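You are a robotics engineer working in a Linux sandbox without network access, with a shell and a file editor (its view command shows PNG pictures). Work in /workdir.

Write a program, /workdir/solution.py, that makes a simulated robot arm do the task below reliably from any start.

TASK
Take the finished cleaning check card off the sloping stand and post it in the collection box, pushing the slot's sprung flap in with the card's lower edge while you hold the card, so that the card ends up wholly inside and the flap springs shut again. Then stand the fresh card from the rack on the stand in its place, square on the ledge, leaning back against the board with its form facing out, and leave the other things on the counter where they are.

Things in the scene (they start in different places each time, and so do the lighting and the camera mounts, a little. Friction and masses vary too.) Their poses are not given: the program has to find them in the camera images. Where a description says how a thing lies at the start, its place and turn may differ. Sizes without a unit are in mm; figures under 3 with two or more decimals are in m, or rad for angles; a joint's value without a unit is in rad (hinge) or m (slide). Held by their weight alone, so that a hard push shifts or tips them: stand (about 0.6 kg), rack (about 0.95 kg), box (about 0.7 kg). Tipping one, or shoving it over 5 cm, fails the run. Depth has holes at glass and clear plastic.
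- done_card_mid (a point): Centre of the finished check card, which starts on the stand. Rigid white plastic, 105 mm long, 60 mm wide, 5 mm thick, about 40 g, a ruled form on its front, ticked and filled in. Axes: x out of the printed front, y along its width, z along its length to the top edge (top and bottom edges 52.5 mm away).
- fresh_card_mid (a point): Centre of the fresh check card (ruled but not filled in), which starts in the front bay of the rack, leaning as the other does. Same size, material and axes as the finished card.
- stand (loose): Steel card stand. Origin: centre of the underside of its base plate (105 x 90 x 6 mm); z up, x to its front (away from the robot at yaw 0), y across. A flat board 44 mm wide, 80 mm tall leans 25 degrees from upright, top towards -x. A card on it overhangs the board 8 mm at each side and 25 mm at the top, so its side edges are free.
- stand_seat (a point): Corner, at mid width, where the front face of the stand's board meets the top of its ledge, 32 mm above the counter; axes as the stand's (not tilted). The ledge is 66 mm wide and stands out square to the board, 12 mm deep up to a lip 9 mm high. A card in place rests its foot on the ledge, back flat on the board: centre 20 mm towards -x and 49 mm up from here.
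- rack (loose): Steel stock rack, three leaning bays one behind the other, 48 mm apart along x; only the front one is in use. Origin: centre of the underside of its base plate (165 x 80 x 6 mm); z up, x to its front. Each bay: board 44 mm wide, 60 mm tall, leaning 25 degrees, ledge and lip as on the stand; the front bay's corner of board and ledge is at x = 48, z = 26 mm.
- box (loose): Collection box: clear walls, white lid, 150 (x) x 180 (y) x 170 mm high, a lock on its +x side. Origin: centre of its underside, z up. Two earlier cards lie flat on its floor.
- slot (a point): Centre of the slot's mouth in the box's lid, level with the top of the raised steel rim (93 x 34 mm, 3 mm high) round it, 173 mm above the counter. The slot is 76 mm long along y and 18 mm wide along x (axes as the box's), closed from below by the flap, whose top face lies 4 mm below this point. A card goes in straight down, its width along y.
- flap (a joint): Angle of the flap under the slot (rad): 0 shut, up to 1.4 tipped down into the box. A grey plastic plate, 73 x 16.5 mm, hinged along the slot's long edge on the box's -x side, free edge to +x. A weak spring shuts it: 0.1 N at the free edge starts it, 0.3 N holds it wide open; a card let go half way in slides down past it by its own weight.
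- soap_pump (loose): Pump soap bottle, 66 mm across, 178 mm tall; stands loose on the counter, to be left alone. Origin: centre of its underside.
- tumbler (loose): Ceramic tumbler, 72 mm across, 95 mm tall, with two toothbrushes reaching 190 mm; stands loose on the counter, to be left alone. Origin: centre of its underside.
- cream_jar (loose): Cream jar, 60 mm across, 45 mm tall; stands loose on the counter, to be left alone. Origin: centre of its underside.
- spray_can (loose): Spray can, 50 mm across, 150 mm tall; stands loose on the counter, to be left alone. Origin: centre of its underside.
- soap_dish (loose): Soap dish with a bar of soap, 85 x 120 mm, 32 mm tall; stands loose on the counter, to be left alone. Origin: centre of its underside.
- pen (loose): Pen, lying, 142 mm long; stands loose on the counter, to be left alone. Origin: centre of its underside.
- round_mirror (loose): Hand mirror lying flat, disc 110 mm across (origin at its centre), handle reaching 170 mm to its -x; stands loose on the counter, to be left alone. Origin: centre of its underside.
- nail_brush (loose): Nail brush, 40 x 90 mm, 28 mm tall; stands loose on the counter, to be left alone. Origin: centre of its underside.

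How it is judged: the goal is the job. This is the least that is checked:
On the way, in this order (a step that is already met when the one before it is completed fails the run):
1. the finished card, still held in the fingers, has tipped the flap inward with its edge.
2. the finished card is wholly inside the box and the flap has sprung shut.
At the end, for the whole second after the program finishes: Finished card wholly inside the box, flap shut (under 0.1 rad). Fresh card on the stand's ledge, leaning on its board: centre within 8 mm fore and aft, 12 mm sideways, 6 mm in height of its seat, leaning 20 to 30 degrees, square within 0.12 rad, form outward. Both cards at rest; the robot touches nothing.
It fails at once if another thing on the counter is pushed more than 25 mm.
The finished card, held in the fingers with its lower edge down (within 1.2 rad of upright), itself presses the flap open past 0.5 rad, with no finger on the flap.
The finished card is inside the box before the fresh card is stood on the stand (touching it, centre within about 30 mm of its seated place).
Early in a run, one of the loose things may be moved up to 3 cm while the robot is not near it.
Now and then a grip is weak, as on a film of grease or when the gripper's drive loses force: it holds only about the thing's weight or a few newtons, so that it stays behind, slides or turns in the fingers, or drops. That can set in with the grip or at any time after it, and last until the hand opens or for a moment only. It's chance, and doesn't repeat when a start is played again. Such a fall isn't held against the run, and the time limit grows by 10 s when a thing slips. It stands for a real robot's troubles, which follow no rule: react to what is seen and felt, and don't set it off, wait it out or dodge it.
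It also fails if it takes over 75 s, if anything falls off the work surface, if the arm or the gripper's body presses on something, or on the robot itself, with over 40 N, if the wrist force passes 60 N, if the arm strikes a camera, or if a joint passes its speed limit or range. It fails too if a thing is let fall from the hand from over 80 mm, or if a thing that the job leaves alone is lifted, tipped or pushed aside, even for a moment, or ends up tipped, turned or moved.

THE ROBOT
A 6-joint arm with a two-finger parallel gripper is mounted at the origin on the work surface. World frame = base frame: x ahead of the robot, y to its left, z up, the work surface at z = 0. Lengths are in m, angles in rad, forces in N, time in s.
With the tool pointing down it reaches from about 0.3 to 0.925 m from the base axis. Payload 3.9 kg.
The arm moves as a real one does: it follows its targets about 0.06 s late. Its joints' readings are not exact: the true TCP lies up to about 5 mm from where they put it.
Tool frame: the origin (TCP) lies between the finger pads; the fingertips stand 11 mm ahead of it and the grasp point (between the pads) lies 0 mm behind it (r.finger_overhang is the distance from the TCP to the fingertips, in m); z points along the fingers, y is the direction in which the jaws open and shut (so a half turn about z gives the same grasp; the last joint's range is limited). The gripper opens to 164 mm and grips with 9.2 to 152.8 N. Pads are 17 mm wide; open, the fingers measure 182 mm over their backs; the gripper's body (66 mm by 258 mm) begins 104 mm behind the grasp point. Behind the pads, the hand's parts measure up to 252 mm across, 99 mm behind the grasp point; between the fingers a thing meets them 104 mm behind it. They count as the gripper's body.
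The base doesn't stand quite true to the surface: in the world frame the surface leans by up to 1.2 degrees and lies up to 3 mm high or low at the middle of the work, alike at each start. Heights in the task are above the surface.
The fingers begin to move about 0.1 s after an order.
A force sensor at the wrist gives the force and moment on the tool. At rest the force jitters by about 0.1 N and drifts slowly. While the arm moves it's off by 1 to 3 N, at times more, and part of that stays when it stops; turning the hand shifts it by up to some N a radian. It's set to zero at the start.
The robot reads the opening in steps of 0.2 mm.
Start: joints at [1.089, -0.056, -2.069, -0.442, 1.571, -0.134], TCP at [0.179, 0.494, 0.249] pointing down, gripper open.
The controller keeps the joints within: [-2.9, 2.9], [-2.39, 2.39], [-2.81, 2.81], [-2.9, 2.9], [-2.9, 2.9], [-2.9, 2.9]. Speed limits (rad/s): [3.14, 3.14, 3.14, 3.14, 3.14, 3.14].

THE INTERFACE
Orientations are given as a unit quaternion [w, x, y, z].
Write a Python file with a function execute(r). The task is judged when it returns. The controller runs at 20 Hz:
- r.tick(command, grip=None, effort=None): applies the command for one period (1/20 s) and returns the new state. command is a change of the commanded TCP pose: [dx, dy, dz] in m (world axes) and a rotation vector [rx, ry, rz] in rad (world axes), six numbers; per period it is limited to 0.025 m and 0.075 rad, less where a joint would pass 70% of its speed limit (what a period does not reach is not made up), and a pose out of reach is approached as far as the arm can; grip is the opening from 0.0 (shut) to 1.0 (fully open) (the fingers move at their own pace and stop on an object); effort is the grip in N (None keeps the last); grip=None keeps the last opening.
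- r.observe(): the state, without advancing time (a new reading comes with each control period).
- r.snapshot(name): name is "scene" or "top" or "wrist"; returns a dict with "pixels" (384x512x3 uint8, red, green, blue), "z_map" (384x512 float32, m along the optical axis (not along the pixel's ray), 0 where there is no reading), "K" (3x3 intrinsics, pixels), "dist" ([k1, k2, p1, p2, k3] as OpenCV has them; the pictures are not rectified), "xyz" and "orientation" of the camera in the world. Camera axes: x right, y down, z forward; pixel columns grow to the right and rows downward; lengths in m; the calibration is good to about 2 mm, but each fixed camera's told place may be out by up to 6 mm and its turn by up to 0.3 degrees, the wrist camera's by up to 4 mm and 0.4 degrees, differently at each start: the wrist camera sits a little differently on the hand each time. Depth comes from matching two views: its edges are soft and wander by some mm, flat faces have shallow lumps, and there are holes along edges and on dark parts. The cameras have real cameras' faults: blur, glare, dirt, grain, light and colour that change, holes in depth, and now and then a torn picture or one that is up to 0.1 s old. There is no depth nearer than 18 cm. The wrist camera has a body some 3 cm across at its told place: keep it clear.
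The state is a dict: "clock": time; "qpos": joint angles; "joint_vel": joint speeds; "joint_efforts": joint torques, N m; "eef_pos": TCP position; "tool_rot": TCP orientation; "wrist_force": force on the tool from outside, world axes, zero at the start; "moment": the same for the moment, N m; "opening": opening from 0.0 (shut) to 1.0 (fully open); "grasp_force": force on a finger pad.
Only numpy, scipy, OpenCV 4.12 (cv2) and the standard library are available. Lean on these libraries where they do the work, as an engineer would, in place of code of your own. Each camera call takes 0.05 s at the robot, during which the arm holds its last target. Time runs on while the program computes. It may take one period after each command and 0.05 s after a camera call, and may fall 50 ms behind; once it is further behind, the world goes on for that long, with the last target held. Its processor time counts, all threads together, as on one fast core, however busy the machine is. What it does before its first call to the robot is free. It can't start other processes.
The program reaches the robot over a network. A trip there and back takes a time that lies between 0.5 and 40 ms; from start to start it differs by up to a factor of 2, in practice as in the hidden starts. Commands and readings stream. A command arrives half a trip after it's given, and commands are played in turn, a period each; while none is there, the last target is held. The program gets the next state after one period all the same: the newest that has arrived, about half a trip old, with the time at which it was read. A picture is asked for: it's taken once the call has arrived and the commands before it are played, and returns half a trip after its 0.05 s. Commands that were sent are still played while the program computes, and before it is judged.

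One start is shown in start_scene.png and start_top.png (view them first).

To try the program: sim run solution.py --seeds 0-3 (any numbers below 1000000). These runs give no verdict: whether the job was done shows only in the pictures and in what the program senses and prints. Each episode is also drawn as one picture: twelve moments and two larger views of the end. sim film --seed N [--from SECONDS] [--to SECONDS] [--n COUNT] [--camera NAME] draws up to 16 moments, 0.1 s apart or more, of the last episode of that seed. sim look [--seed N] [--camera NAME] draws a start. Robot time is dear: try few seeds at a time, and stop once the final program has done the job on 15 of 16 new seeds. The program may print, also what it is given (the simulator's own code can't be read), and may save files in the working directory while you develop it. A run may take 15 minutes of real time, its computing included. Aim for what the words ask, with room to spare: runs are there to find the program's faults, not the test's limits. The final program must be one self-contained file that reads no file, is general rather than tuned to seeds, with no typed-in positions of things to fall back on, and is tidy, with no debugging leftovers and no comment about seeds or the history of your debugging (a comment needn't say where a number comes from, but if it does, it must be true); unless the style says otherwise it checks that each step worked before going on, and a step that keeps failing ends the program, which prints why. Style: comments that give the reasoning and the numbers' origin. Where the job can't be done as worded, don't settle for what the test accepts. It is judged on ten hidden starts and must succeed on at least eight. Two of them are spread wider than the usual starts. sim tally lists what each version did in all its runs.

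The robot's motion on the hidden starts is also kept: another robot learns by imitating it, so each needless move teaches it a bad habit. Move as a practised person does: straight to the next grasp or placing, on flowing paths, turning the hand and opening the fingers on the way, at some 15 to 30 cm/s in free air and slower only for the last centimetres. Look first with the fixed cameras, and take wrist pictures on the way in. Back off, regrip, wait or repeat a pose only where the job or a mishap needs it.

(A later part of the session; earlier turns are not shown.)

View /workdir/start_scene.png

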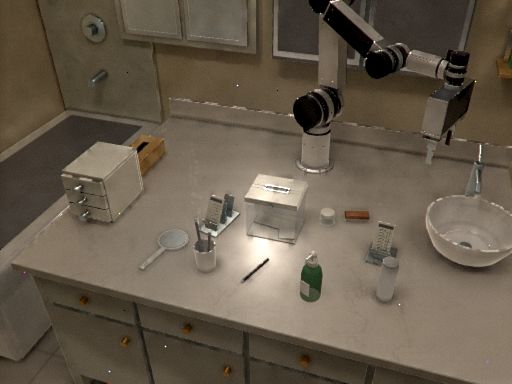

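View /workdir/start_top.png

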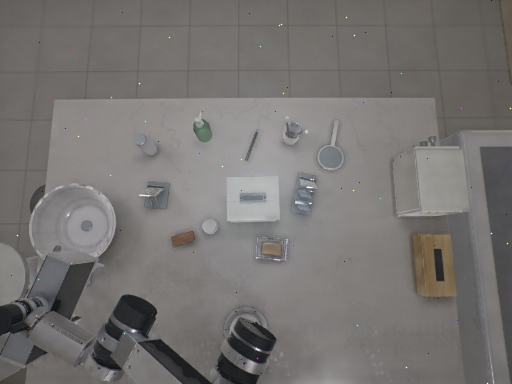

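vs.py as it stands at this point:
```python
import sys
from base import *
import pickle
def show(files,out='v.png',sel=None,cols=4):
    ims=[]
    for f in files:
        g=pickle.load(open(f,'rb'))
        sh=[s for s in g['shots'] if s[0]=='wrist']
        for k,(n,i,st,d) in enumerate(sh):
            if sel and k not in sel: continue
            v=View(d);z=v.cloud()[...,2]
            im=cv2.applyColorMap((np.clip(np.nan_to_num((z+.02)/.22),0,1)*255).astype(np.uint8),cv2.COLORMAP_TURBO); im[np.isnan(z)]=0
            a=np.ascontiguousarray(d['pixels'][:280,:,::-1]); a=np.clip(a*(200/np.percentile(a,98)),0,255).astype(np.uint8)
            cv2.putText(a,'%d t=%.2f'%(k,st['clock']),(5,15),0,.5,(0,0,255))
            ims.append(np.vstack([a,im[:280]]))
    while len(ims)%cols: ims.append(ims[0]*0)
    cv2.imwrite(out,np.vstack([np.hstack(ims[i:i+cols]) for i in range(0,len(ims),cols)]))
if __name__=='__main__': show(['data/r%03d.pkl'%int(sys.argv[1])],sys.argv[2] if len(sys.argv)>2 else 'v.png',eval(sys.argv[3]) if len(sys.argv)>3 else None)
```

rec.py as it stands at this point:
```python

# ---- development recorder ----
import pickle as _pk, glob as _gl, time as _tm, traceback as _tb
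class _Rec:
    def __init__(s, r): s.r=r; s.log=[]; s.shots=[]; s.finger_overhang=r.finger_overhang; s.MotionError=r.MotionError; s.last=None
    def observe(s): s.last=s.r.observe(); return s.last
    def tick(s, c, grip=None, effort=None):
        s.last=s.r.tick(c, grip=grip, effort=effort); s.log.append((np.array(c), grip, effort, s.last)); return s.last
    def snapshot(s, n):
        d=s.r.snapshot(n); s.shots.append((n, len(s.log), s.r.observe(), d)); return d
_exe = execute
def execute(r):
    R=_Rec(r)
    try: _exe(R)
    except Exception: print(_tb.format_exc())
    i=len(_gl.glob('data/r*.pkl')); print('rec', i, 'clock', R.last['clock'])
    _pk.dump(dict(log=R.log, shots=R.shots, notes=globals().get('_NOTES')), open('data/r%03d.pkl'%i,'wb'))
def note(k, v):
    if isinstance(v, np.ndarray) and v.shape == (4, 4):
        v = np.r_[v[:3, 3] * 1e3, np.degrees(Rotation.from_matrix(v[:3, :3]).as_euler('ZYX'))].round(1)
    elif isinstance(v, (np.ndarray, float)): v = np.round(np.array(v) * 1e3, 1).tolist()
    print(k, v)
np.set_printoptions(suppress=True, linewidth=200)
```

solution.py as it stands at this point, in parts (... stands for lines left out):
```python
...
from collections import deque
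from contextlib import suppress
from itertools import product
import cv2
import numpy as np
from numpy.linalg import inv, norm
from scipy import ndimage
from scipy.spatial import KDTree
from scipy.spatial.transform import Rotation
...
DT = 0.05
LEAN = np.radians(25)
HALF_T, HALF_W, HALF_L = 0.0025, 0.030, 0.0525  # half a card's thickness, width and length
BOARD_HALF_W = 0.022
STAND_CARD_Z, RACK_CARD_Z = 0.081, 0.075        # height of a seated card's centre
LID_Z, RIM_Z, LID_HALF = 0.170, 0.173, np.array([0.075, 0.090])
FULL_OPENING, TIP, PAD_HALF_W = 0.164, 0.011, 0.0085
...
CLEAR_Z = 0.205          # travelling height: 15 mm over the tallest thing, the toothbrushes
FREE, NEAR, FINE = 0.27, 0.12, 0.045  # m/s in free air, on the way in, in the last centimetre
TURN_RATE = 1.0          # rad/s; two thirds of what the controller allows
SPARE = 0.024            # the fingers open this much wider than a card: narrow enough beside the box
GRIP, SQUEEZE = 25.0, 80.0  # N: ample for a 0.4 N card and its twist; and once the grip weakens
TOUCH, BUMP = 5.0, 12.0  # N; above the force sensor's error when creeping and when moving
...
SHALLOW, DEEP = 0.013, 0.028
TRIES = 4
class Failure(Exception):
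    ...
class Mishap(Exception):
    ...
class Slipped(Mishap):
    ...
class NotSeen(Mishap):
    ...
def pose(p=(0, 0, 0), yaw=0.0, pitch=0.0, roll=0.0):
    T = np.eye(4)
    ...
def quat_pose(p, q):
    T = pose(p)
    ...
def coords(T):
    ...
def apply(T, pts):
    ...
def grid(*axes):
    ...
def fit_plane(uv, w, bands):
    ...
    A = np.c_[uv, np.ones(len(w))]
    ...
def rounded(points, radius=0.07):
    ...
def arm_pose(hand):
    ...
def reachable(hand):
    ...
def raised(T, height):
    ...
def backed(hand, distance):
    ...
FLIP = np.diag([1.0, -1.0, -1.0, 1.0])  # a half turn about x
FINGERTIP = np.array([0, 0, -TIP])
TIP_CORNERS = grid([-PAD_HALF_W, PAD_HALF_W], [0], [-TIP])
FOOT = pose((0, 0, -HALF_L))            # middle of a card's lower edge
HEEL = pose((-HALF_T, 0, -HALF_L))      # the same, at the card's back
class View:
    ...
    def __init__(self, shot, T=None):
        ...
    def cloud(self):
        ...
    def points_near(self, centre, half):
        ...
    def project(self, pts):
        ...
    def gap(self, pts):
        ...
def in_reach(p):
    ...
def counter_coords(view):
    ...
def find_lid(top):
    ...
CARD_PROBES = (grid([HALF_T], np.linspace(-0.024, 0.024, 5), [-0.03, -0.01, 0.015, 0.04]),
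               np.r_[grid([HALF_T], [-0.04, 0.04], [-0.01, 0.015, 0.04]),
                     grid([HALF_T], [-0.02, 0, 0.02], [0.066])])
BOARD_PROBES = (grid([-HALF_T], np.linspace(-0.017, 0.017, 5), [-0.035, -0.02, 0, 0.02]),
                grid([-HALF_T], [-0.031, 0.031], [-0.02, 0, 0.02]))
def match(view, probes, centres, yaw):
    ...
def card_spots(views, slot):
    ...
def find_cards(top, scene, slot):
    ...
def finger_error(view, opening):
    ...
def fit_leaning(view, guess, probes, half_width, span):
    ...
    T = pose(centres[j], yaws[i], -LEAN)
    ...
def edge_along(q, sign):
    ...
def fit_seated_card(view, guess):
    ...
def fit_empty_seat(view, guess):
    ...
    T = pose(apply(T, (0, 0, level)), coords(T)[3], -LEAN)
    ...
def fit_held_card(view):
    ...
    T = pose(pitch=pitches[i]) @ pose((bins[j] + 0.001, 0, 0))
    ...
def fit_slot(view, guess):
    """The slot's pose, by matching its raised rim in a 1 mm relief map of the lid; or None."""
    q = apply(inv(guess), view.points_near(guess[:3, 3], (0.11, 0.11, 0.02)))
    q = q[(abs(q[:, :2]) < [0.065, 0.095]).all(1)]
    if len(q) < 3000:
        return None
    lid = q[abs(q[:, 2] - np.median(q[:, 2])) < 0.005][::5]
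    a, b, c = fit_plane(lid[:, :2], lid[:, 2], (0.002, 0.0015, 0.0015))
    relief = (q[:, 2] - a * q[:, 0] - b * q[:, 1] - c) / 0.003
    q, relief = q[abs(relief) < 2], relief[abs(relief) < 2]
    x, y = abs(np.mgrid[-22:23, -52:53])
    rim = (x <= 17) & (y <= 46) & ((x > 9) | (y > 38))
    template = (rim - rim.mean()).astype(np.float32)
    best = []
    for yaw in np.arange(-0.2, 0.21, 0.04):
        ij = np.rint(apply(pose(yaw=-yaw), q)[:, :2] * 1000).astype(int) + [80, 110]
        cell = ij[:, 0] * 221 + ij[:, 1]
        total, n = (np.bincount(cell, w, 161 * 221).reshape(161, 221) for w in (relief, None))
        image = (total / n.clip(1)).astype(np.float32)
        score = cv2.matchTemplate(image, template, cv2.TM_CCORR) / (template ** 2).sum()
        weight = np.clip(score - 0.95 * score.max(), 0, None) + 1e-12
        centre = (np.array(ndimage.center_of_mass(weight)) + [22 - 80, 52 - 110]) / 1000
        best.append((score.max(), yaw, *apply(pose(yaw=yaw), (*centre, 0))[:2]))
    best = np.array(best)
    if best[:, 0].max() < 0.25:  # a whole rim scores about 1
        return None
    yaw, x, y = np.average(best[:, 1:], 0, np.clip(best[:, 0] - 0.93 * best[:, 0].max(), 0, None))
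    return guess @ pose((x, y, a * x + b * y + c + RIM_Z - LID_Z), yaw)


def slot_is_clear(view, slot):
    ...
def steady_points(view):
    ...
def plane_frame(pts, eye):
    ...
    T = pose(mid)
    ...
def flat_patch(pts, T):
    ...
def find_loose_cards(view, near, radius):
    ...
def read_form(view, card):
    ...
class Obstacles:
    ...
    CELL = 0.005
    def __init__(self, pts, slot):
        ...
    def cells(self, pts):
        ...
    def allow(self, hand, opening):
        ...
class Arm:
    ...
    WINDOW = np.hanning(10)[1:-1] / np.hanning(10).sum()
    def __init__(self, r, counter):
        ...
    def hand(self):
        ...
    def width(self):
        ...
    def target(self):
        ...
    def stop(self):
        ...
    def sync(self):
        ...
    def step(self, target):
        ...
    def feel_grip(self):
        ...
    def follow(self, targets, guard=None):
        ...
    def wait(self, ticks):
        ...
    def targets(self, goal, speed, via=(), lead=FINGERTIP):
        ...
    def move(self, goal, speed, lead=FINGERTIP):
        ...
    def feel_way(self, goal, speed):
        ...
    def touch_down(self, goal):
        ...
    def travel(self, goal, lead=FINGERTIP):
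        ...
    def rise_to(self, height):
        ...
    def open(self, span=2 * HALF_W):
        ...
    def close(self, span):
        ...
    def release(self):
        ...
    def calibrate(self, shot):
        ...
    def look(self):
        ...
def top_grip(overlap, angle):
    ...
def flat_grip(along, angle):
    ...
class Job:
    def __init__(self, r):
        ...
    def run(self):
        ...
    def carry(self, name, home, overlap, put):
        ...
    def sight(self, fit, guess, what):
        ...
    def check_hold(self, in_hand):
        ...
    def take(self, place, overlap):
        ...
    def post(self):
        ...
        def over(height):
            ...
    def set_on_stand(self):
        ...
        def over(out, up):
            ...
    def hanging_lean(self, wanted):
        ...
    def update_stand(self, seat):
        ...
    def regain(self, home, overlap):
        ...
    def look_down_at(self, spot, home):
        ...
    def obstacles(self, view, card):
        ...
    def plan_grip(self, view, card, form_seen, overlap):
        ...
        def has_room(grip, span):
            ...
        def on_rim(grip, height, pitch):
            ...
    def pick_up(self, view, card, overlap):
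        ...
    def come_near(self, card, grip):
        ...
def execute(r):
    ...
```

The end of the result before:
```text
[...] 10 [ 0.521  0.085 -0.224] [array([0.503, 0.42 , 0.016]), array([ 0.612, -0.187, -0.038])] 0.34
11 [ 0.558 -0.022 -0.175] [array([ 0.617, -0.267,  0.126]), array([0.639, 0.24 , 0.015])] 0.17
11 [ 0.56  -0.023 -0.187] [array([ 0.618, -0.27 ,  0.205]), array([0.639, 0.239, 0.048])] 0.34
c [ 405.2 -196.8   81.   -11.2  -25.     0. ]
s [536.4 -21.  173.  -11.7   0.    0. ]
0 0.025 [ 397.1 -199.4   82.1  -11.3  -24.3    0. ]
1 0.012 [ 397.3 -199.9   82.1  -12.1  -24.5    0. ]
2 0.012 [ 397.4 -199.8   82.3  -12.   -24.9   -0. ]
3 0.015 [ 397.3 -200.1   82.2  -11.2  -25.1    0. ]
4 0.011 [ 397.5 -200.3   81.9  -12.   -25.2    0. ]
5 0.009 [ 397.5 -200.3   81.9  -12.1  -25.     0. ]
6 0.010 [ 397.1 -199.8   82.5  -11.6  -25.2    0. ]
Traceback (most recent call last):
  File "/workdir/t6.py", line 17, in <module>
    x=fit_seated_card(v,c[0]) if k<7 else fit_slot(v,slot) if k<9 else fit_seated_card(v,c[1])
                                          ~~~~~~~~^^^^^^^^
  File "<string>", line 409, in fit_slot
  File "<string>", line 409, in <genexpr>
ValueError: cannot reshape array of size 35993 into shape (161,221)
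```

```bash
cd /workdir; python3 - <<'E'
s=open('solution.py').read()
s=s.replace('''        ij = np.rint(apply(pose(yaw=-yaw), q)[:, :2] * 1000).astype(int) + [80, 110]
        cell = ij[:, 0] * 221 + ij[:, 1]
        total, n = (np.bincount(cell, w, 161 * 221).reshape(161, 221) for w in (relief, None))
        image = (total / n.clip(1)).astype(np.float32)
''','''        ij = np.rint(apply(pose(yaw=-yaw), q)[:, :2] * 1000).astype(int) + half
        cell = np.ravel_multi_index(ij.T, shape)
        total, n = (np.bincount(cell, w, shape.prod()).reshape(shape) for w in (relief, None))
        image = (total / n.clip(1)).astype(np.float32)
''').replace('+ [22 - 80, 52 - 110]) / 1000','+ [22, 52] - half) / 1000').replace('''    best = []
    for yaw in np.arange(-0.2''','''    half = np.array([85, 110])  # holds the points at any of the yaws tried
    shape, best = 2 * half + 1, []
    for yaw in np.arange(-0.2''')
open('solution.py','w').write(s)
E
OMP_NUM_THREADS=1 python3 t6.py | tail -n +34
```

```text
7 0.022 [540.8  -9.6 174.6 -10.6   0.    0. ]
True
8 0.021 [540.9  -9.5 174.6 -11.1   0.    0. ]
True
9 0.012 [437.4 392.3  74.5  -8.9 -25.2   0. ]
c [590.7 238.7  81.   -6.7 -25.    0. ]
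s [570.8  72.2 173.   -3.5   0.    0. ]
0 0.008 [589.7 243.3  84.   -4.4 -25.4  -0. ]
1 0.009 [589.8 242.6  84.5  -5.  -24.5  -0. ]
2 0.013 [590.2 242.6  84.3  -4.9 -25.1  -0. ]
3 0.012 [590.1 242.7  84.4  -4.2 -25.1  -0. ]
4 0.011 [590.1 243.   84.4  -4.1 -25.2   0. ]
5 0.012 [589.9 242.8  84.4  -4.2 -25.    0. ]
6 0.011 [590.2 242.9  84.6  -4.  -24.4   0. ]
7 0.026 [593.5  73.2 176.1  -2.3   0.    0. ]
True
8 0.028 [593.4  73.2 176.2  -2.2   0.    0. ]
True
9 0.011 [ 594.9 -388.7   76.9   10.5  -25.2   -0. ]
data/r002.pkl 2
seated [ 397.  -199.6   82.6  -12.1  -25.3    0. ]
loose True 0.05 [ 396.7 -200.5   82.9  -11.9  -25.3   -0.2]
loose True 0.08 [ 397.7 -199.2   82.1  -11.4  -25.5   -0.8]
loose True 0.09 [ 397.4 -199.7   82.5  -11.3  -25.6   -0.1]
loose True 0.12 [ 397.4 -199.8   82.1  -11.6  -25.4   -0.4]
all 0.37
data/r003.pkl 2
seated [590.4 243.3  84.5  -3.2 -25.3  -0. ]
loose False 0.06 [590.6 243.5  84.1  -3.5 -25.3   1.8]
loose False 0.11 [590.6 242.3  83.9  -3.5 -25.3   0.6]
all 1.04
data/r004.pkl 2
seated [554.1 188.3  82.2  -1.5 -25.    0. ]
loose True 0.06 [554.5 187.2  81.1  -1.9 -25.1   0. ]
loose True 0.08 [554.7 188.1  81.4  -1.9 -25.7  -0.5]
loose True 0.16 [554.7 188.2  82.1  -2.1 -26.   -0.1]
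all 0.51
data/r005.pkl 2
seated [ 616.6 -262.1   82.6   11.6  -25.     0. ]
loose True 0.04 [ 616.8 -262.3   82.3   11.3  -25.    -0.9]
loose False 0.05 [ 615.2 -263.2   88.    11.4  -26.5   -1.1]
loose True 0.07 [ 617.6 -262.6   82.7   11.5  -26.2   -0.6]
all 0.4
data/r006.pkl 2
seated [569.6 361.1  84.2  14.  -25.    0. ]
loose True 0.05 [570.  361.6  83.3  13.5 -25.5  -1.6]
loose True 0.07 [570.5 361.   83.8  13.1 -26.4  -1.2]
loose True 0.08 [570.6 361.3  83.7  13.3 -26.6  -0.5]
loose True 0.12 [570.3 361.4  84.   13.  -26.3   0.2]
all 0.33
data/r007.pkl 2
seated [ 494.1 -316.9   80.6   10.6  -25.     0. ]
loose True 0.04 [ 494.  -316.1   80.3   10.7  -24.8    0.5]
loose True 0.06 [ 494.6 -317.8   80.2   10.2  -25.1   -1.6]
loose True 0.07 [ 494.6 -317.4   79.9   10.4  -25.    -1. ]
loose True 0.09 [ 494.5 -318.    80.3   10.5  -24.9   -1.8]
all 0.23
data/r008.pkl 2
seated [503.6 425.9  77.4  -9.7 -25.2   0. ]
loose True 0.06 [504.  427.1  77.   -9.4 -25.5  -1. ]
loose True 0.08 [504.  425.5  77.6 -10.  -26.2  -1.7]
loose True 0.10 [504.  425.8  77.   -9.9 -25.7  -0.8]
loose True 0.13 [504.1 425.6  76.9 -10.  -25.9  -0.3]
all 0.53
data/r009.pkl 2
seated [ 553.7 -214.4   89.3  -10.7  -25.4    0. ]
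loose True 0.05 [ 553.9 -213.7   89.   -10.5  -25.2   -1.6]
loose True 0.06 [ 554.3 -214.8   89.   -10.6  -25.9   -0.9]
loose True 0.08 [ 554.6 -213.4   88.3  -10.7  -25.6   -0.1]
all 0.26
data/r010.pkl 2
seated [524.6 321.3  81.6   6.4 -25.    0. ]
loose True 0.05 [525.1 321.7  80.4   6.8 -25.2  -0.5]
loose True 0.06 [525.1 321.1  80.9   6.6 -25.6   0.3]
loose True 0.08 [525.  321.4  80.9   6.5 -25.4   0.4]
loose True 0.10 [525.4 321.1  80.9   6.9 -25.8   0.8]
all 0.27
data/r011.pkl 2
seated [ 491.2 -179.    81.7  -13.6  -25.2    0. ]
loose True 0.05 [ 491.9 -178.4   80.5  -13.8  -25.4   -1. ]
loose True 0.07 [ 491.9 -178.9   80.5  -13.7  -25.6   -0.4]
loose True 0.08 [ 492.  -178.4   81.1  -13.2  -25.8   -1.1]
loose True 0.11 [ 491.7 -179.    81.1  -13.3  -25.8   -2.1]
all 0.36
```

```bash
cd /workdir; python3 - <<'E'
s=open('rec.py').read()
s=s.replace('''        s.last=s.r.tick(''','''        st=s.last
        holding=st is not None and st['grasp_force']>15
        if holding and not s.was: s.n+=1; s.k=0
        s.was=holding or (s.was and grip==0); s.k+=1
        if DROP and s.n==DROP[0] and DROP[1]<=s.k<DROP[1]+4 and grip==0: grip=0.375
        s.last=s.r.tick(''').replace('s.last=None','s.last=None; s.n=0; s.k=0; s.was=False').replace('class _Rec:','DROP=None\nclass _Rec:')
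s=s.replace("    print(k, v)","    if VERB or k.startswith(('loose','grip','rest','off')) or v is None: print(k, v)\nVERB=False")
open('rec.py','w').write(s)
E
cat > run.sh <<'E'
#!/bin/bash
# usage: run.sh seeds [drop] [verb]
n=dev_$$.py; cat solution.py rec.py > $n; echo "DROP=${2:-None}; VERB=${3:-False}" >> $n; sim run $n --seeds $1 | grep -v -e printed; rm $n
E
chmod +x run.sh; ./run.sh 11 "(1,26)" True; ./run.sh 8 "(2,24)"
```

```text
seed 11: stopped at 9.27 s: the force at the wrist passed 60 N (9.27 s, 0.38 s of it while the program computed)
  peaks (forces smoothed over 0.04 s; joint_speed as a share of its limit): {'wrist_N': 64.22, 'joint_speed': 0.42}
    /workdir/dev_19564.py:908: UserWarning: Gimbal lock detected. Setting third angle to zero since it is not possible to uniquely determine all angles.
      return self.pick_up(*found, overlap)
    the card on the stand [507.4 427.6  78.1  -9.2 -24.8   0. ]
    the card on the stand [507.8 428.2  77.7 -10.1 -25.2   0. ]
    4.9 s, finished card: the card slipped out of the fingers
    loose True [468.3 308.7  -2.7 133.1 -89.9 164.7]
    grip 0.060 [472.3 301.2   4.8 -62.2  -0.1   0. ]
    rest [ 521.6   85.1  175.5 -103.5  -90.     0. ]
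seed 11 drawn, picture: /workdir/pics/film_25_11.png
1 run
seed 8: ran (14.57 s, 0.21 s of it while the program computed)
  peaks (forces smoothed over 0.04 s; joint_speed as a share of its limit): {'wrist_N': 3.36, 'joint_speed': 0.5}
    12.6 s, fresh card: the card slipped out of the fingers
    Stopped: there is no room for the hand round the fallen card
    rec 12 clock 13.1083
seed 8 drawn, picture: /workdir/pics/film_26_8.png
1 run
```

```bash
cd /workdir; sim film --seed 11 --from 7 --to 9.3 --n 8 --camera wrist; python3 vs.py 12 v.png "[8,9,10]"
```

View /workdir/pics/film_25_11.png

View /workdir/pics/film_26_8.png

```text
picture: /workdir/pics/part_1_11.png
```

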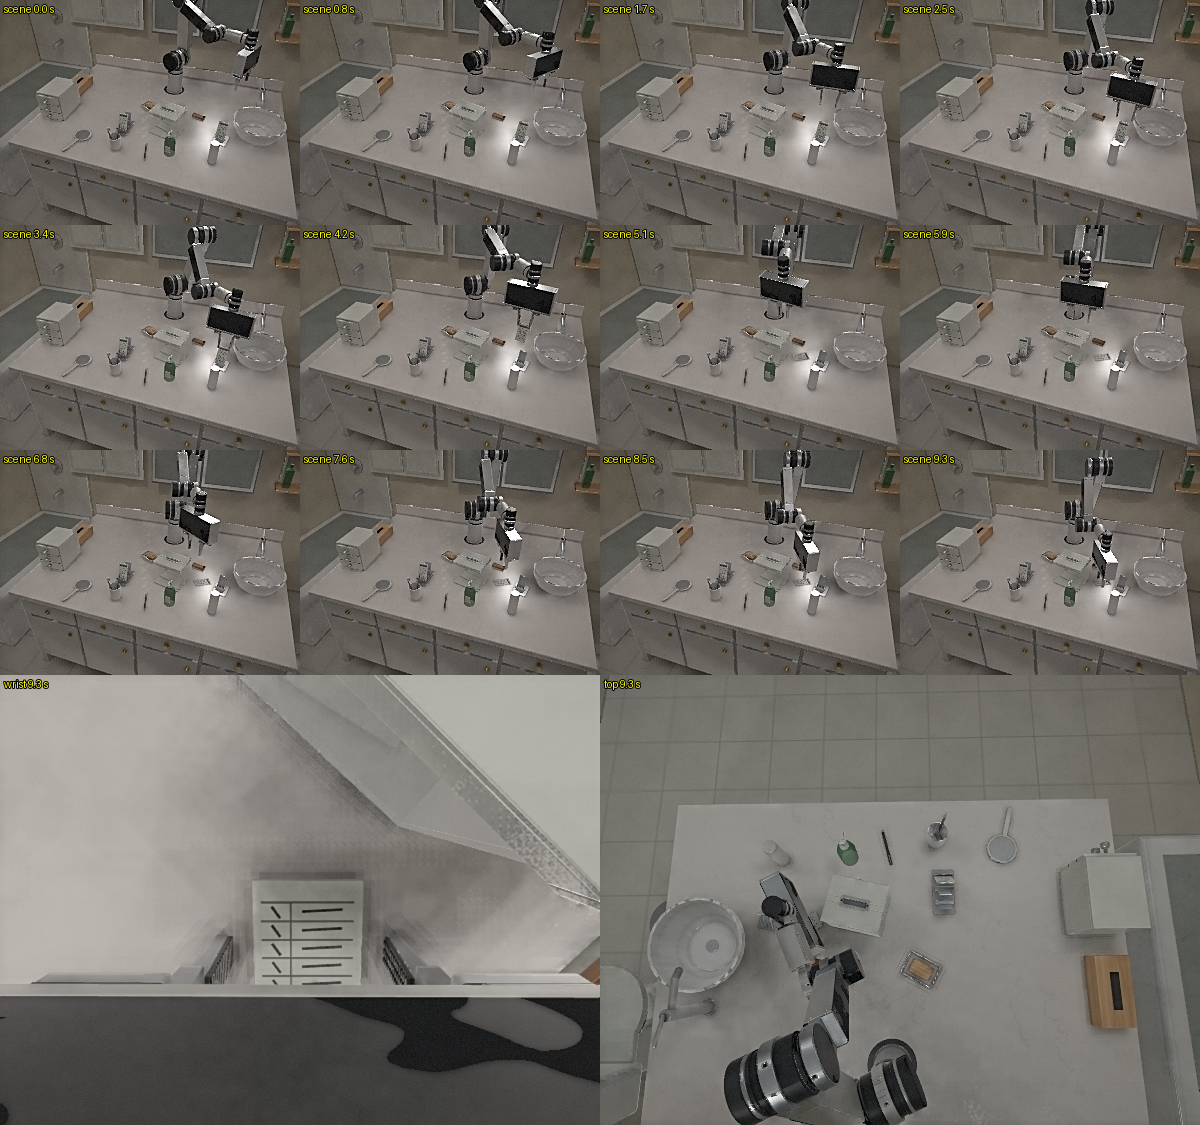

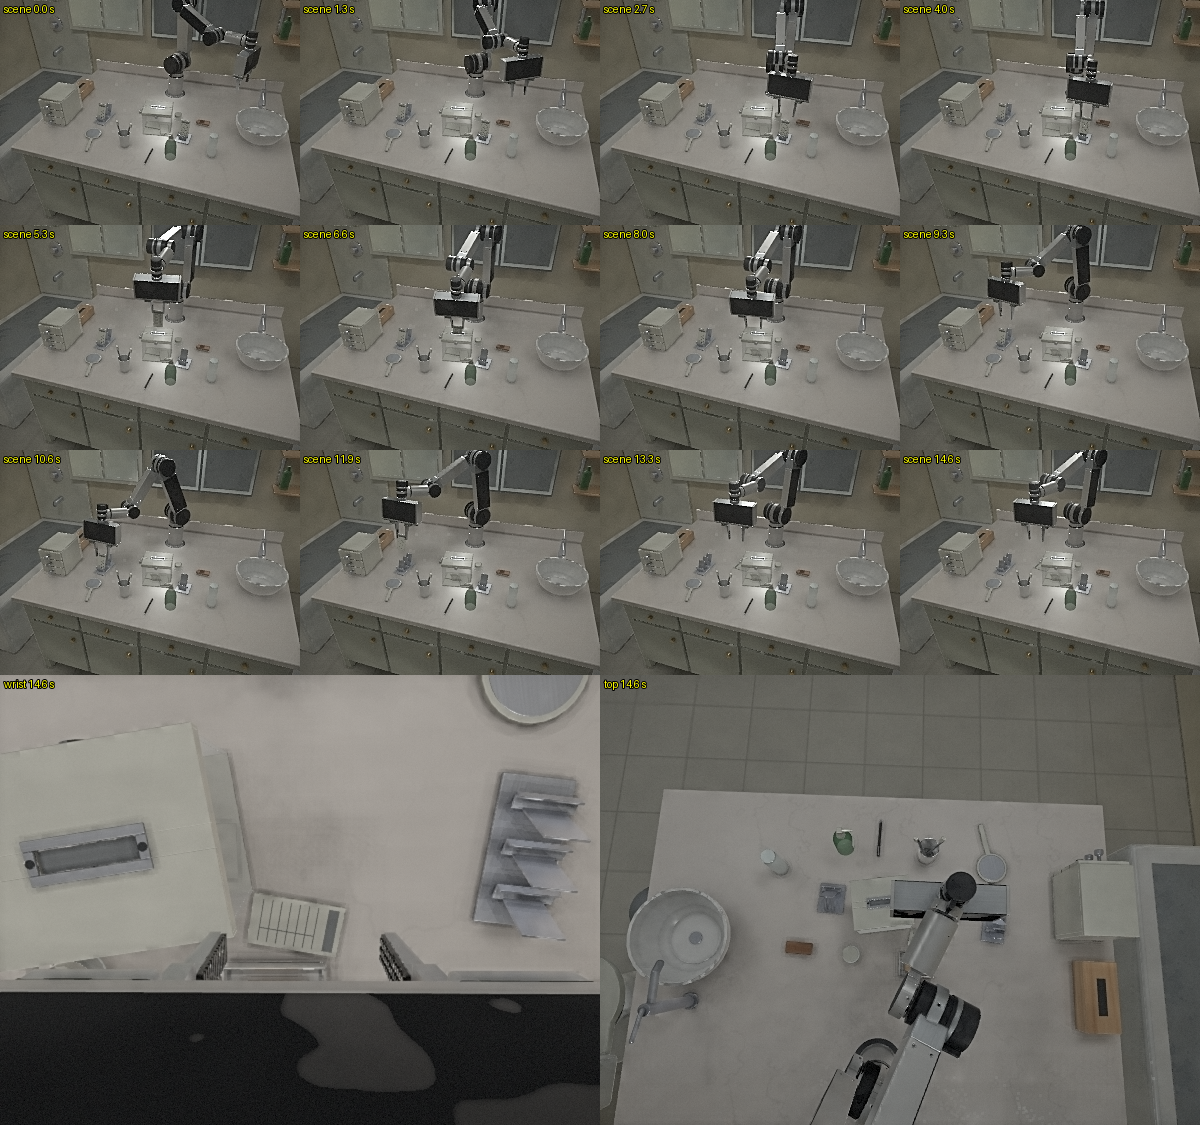

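```bash
cd /workdir; cat > t9.py <<'E'
exec(open('solution.py').read()); exec(open('rec.py').read())
import pickle,sys
g=pickle.load(open('data/r%03d.pkl'%int(sys.argv[1]),'rb'));sh=g['shots']
class Fake:
    def __init__(s): s.i=0
    def snapshot(s,n): s.i+=1; return sh[s.i-1][3]
    def observe(s): return sh[2][2]
f=Fake();j=Job(f);j.slot=fit_slot(View(sh[6][3],inv(j.arm.counter)@View(sh[6][3]).T),j.slot) if sh[6][2]['grasp_force']>5 else j.slot
f.i=int(sys.argv[2])%len(sh);view,_=j.arm.look()
card=next(find_loose_cards(view,view.T[:3,3],0.25));card,fs=read_form(view,card);note('loose',card)
o=j.obstacles(view,card)
im=cv2.applyColorMap((np.clip(o.heights/.2,0,1)**.5*255).astype(np.uint8),cv2.COLORMAP_TURBO)
c=o.cells(apply(card,grid([0],np.linspace(-.03,.03,20),np.linspace(-.05,.05,30))));im[c]=255
im=cv2.resize(im[200:60:-1,260:60:-1],None,fx=5,fy=5,interpolation=cv2.INTER_NEAREST)
cv2.imwrite('v.png',np.hstack([im,cv2.resize(view.shot['pixels'][...,::-1],(933,700))]))
import time;t=time.time()
try: r=j.plan_grip(view,card,fs,DEEP);note('grip',card@r[0]);print(r[1:])
except Failure as e: print(e)
print(time.time()-t)
E
python3 t9.py 12 -1 2>&1 | tail -8
```

View /workdir/v.png

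```text
loose [ 416.9 -148.     0.7   57.5  -89.6   23.7]
there is no room for the hand round the fallen card
0.038420915603637695
```

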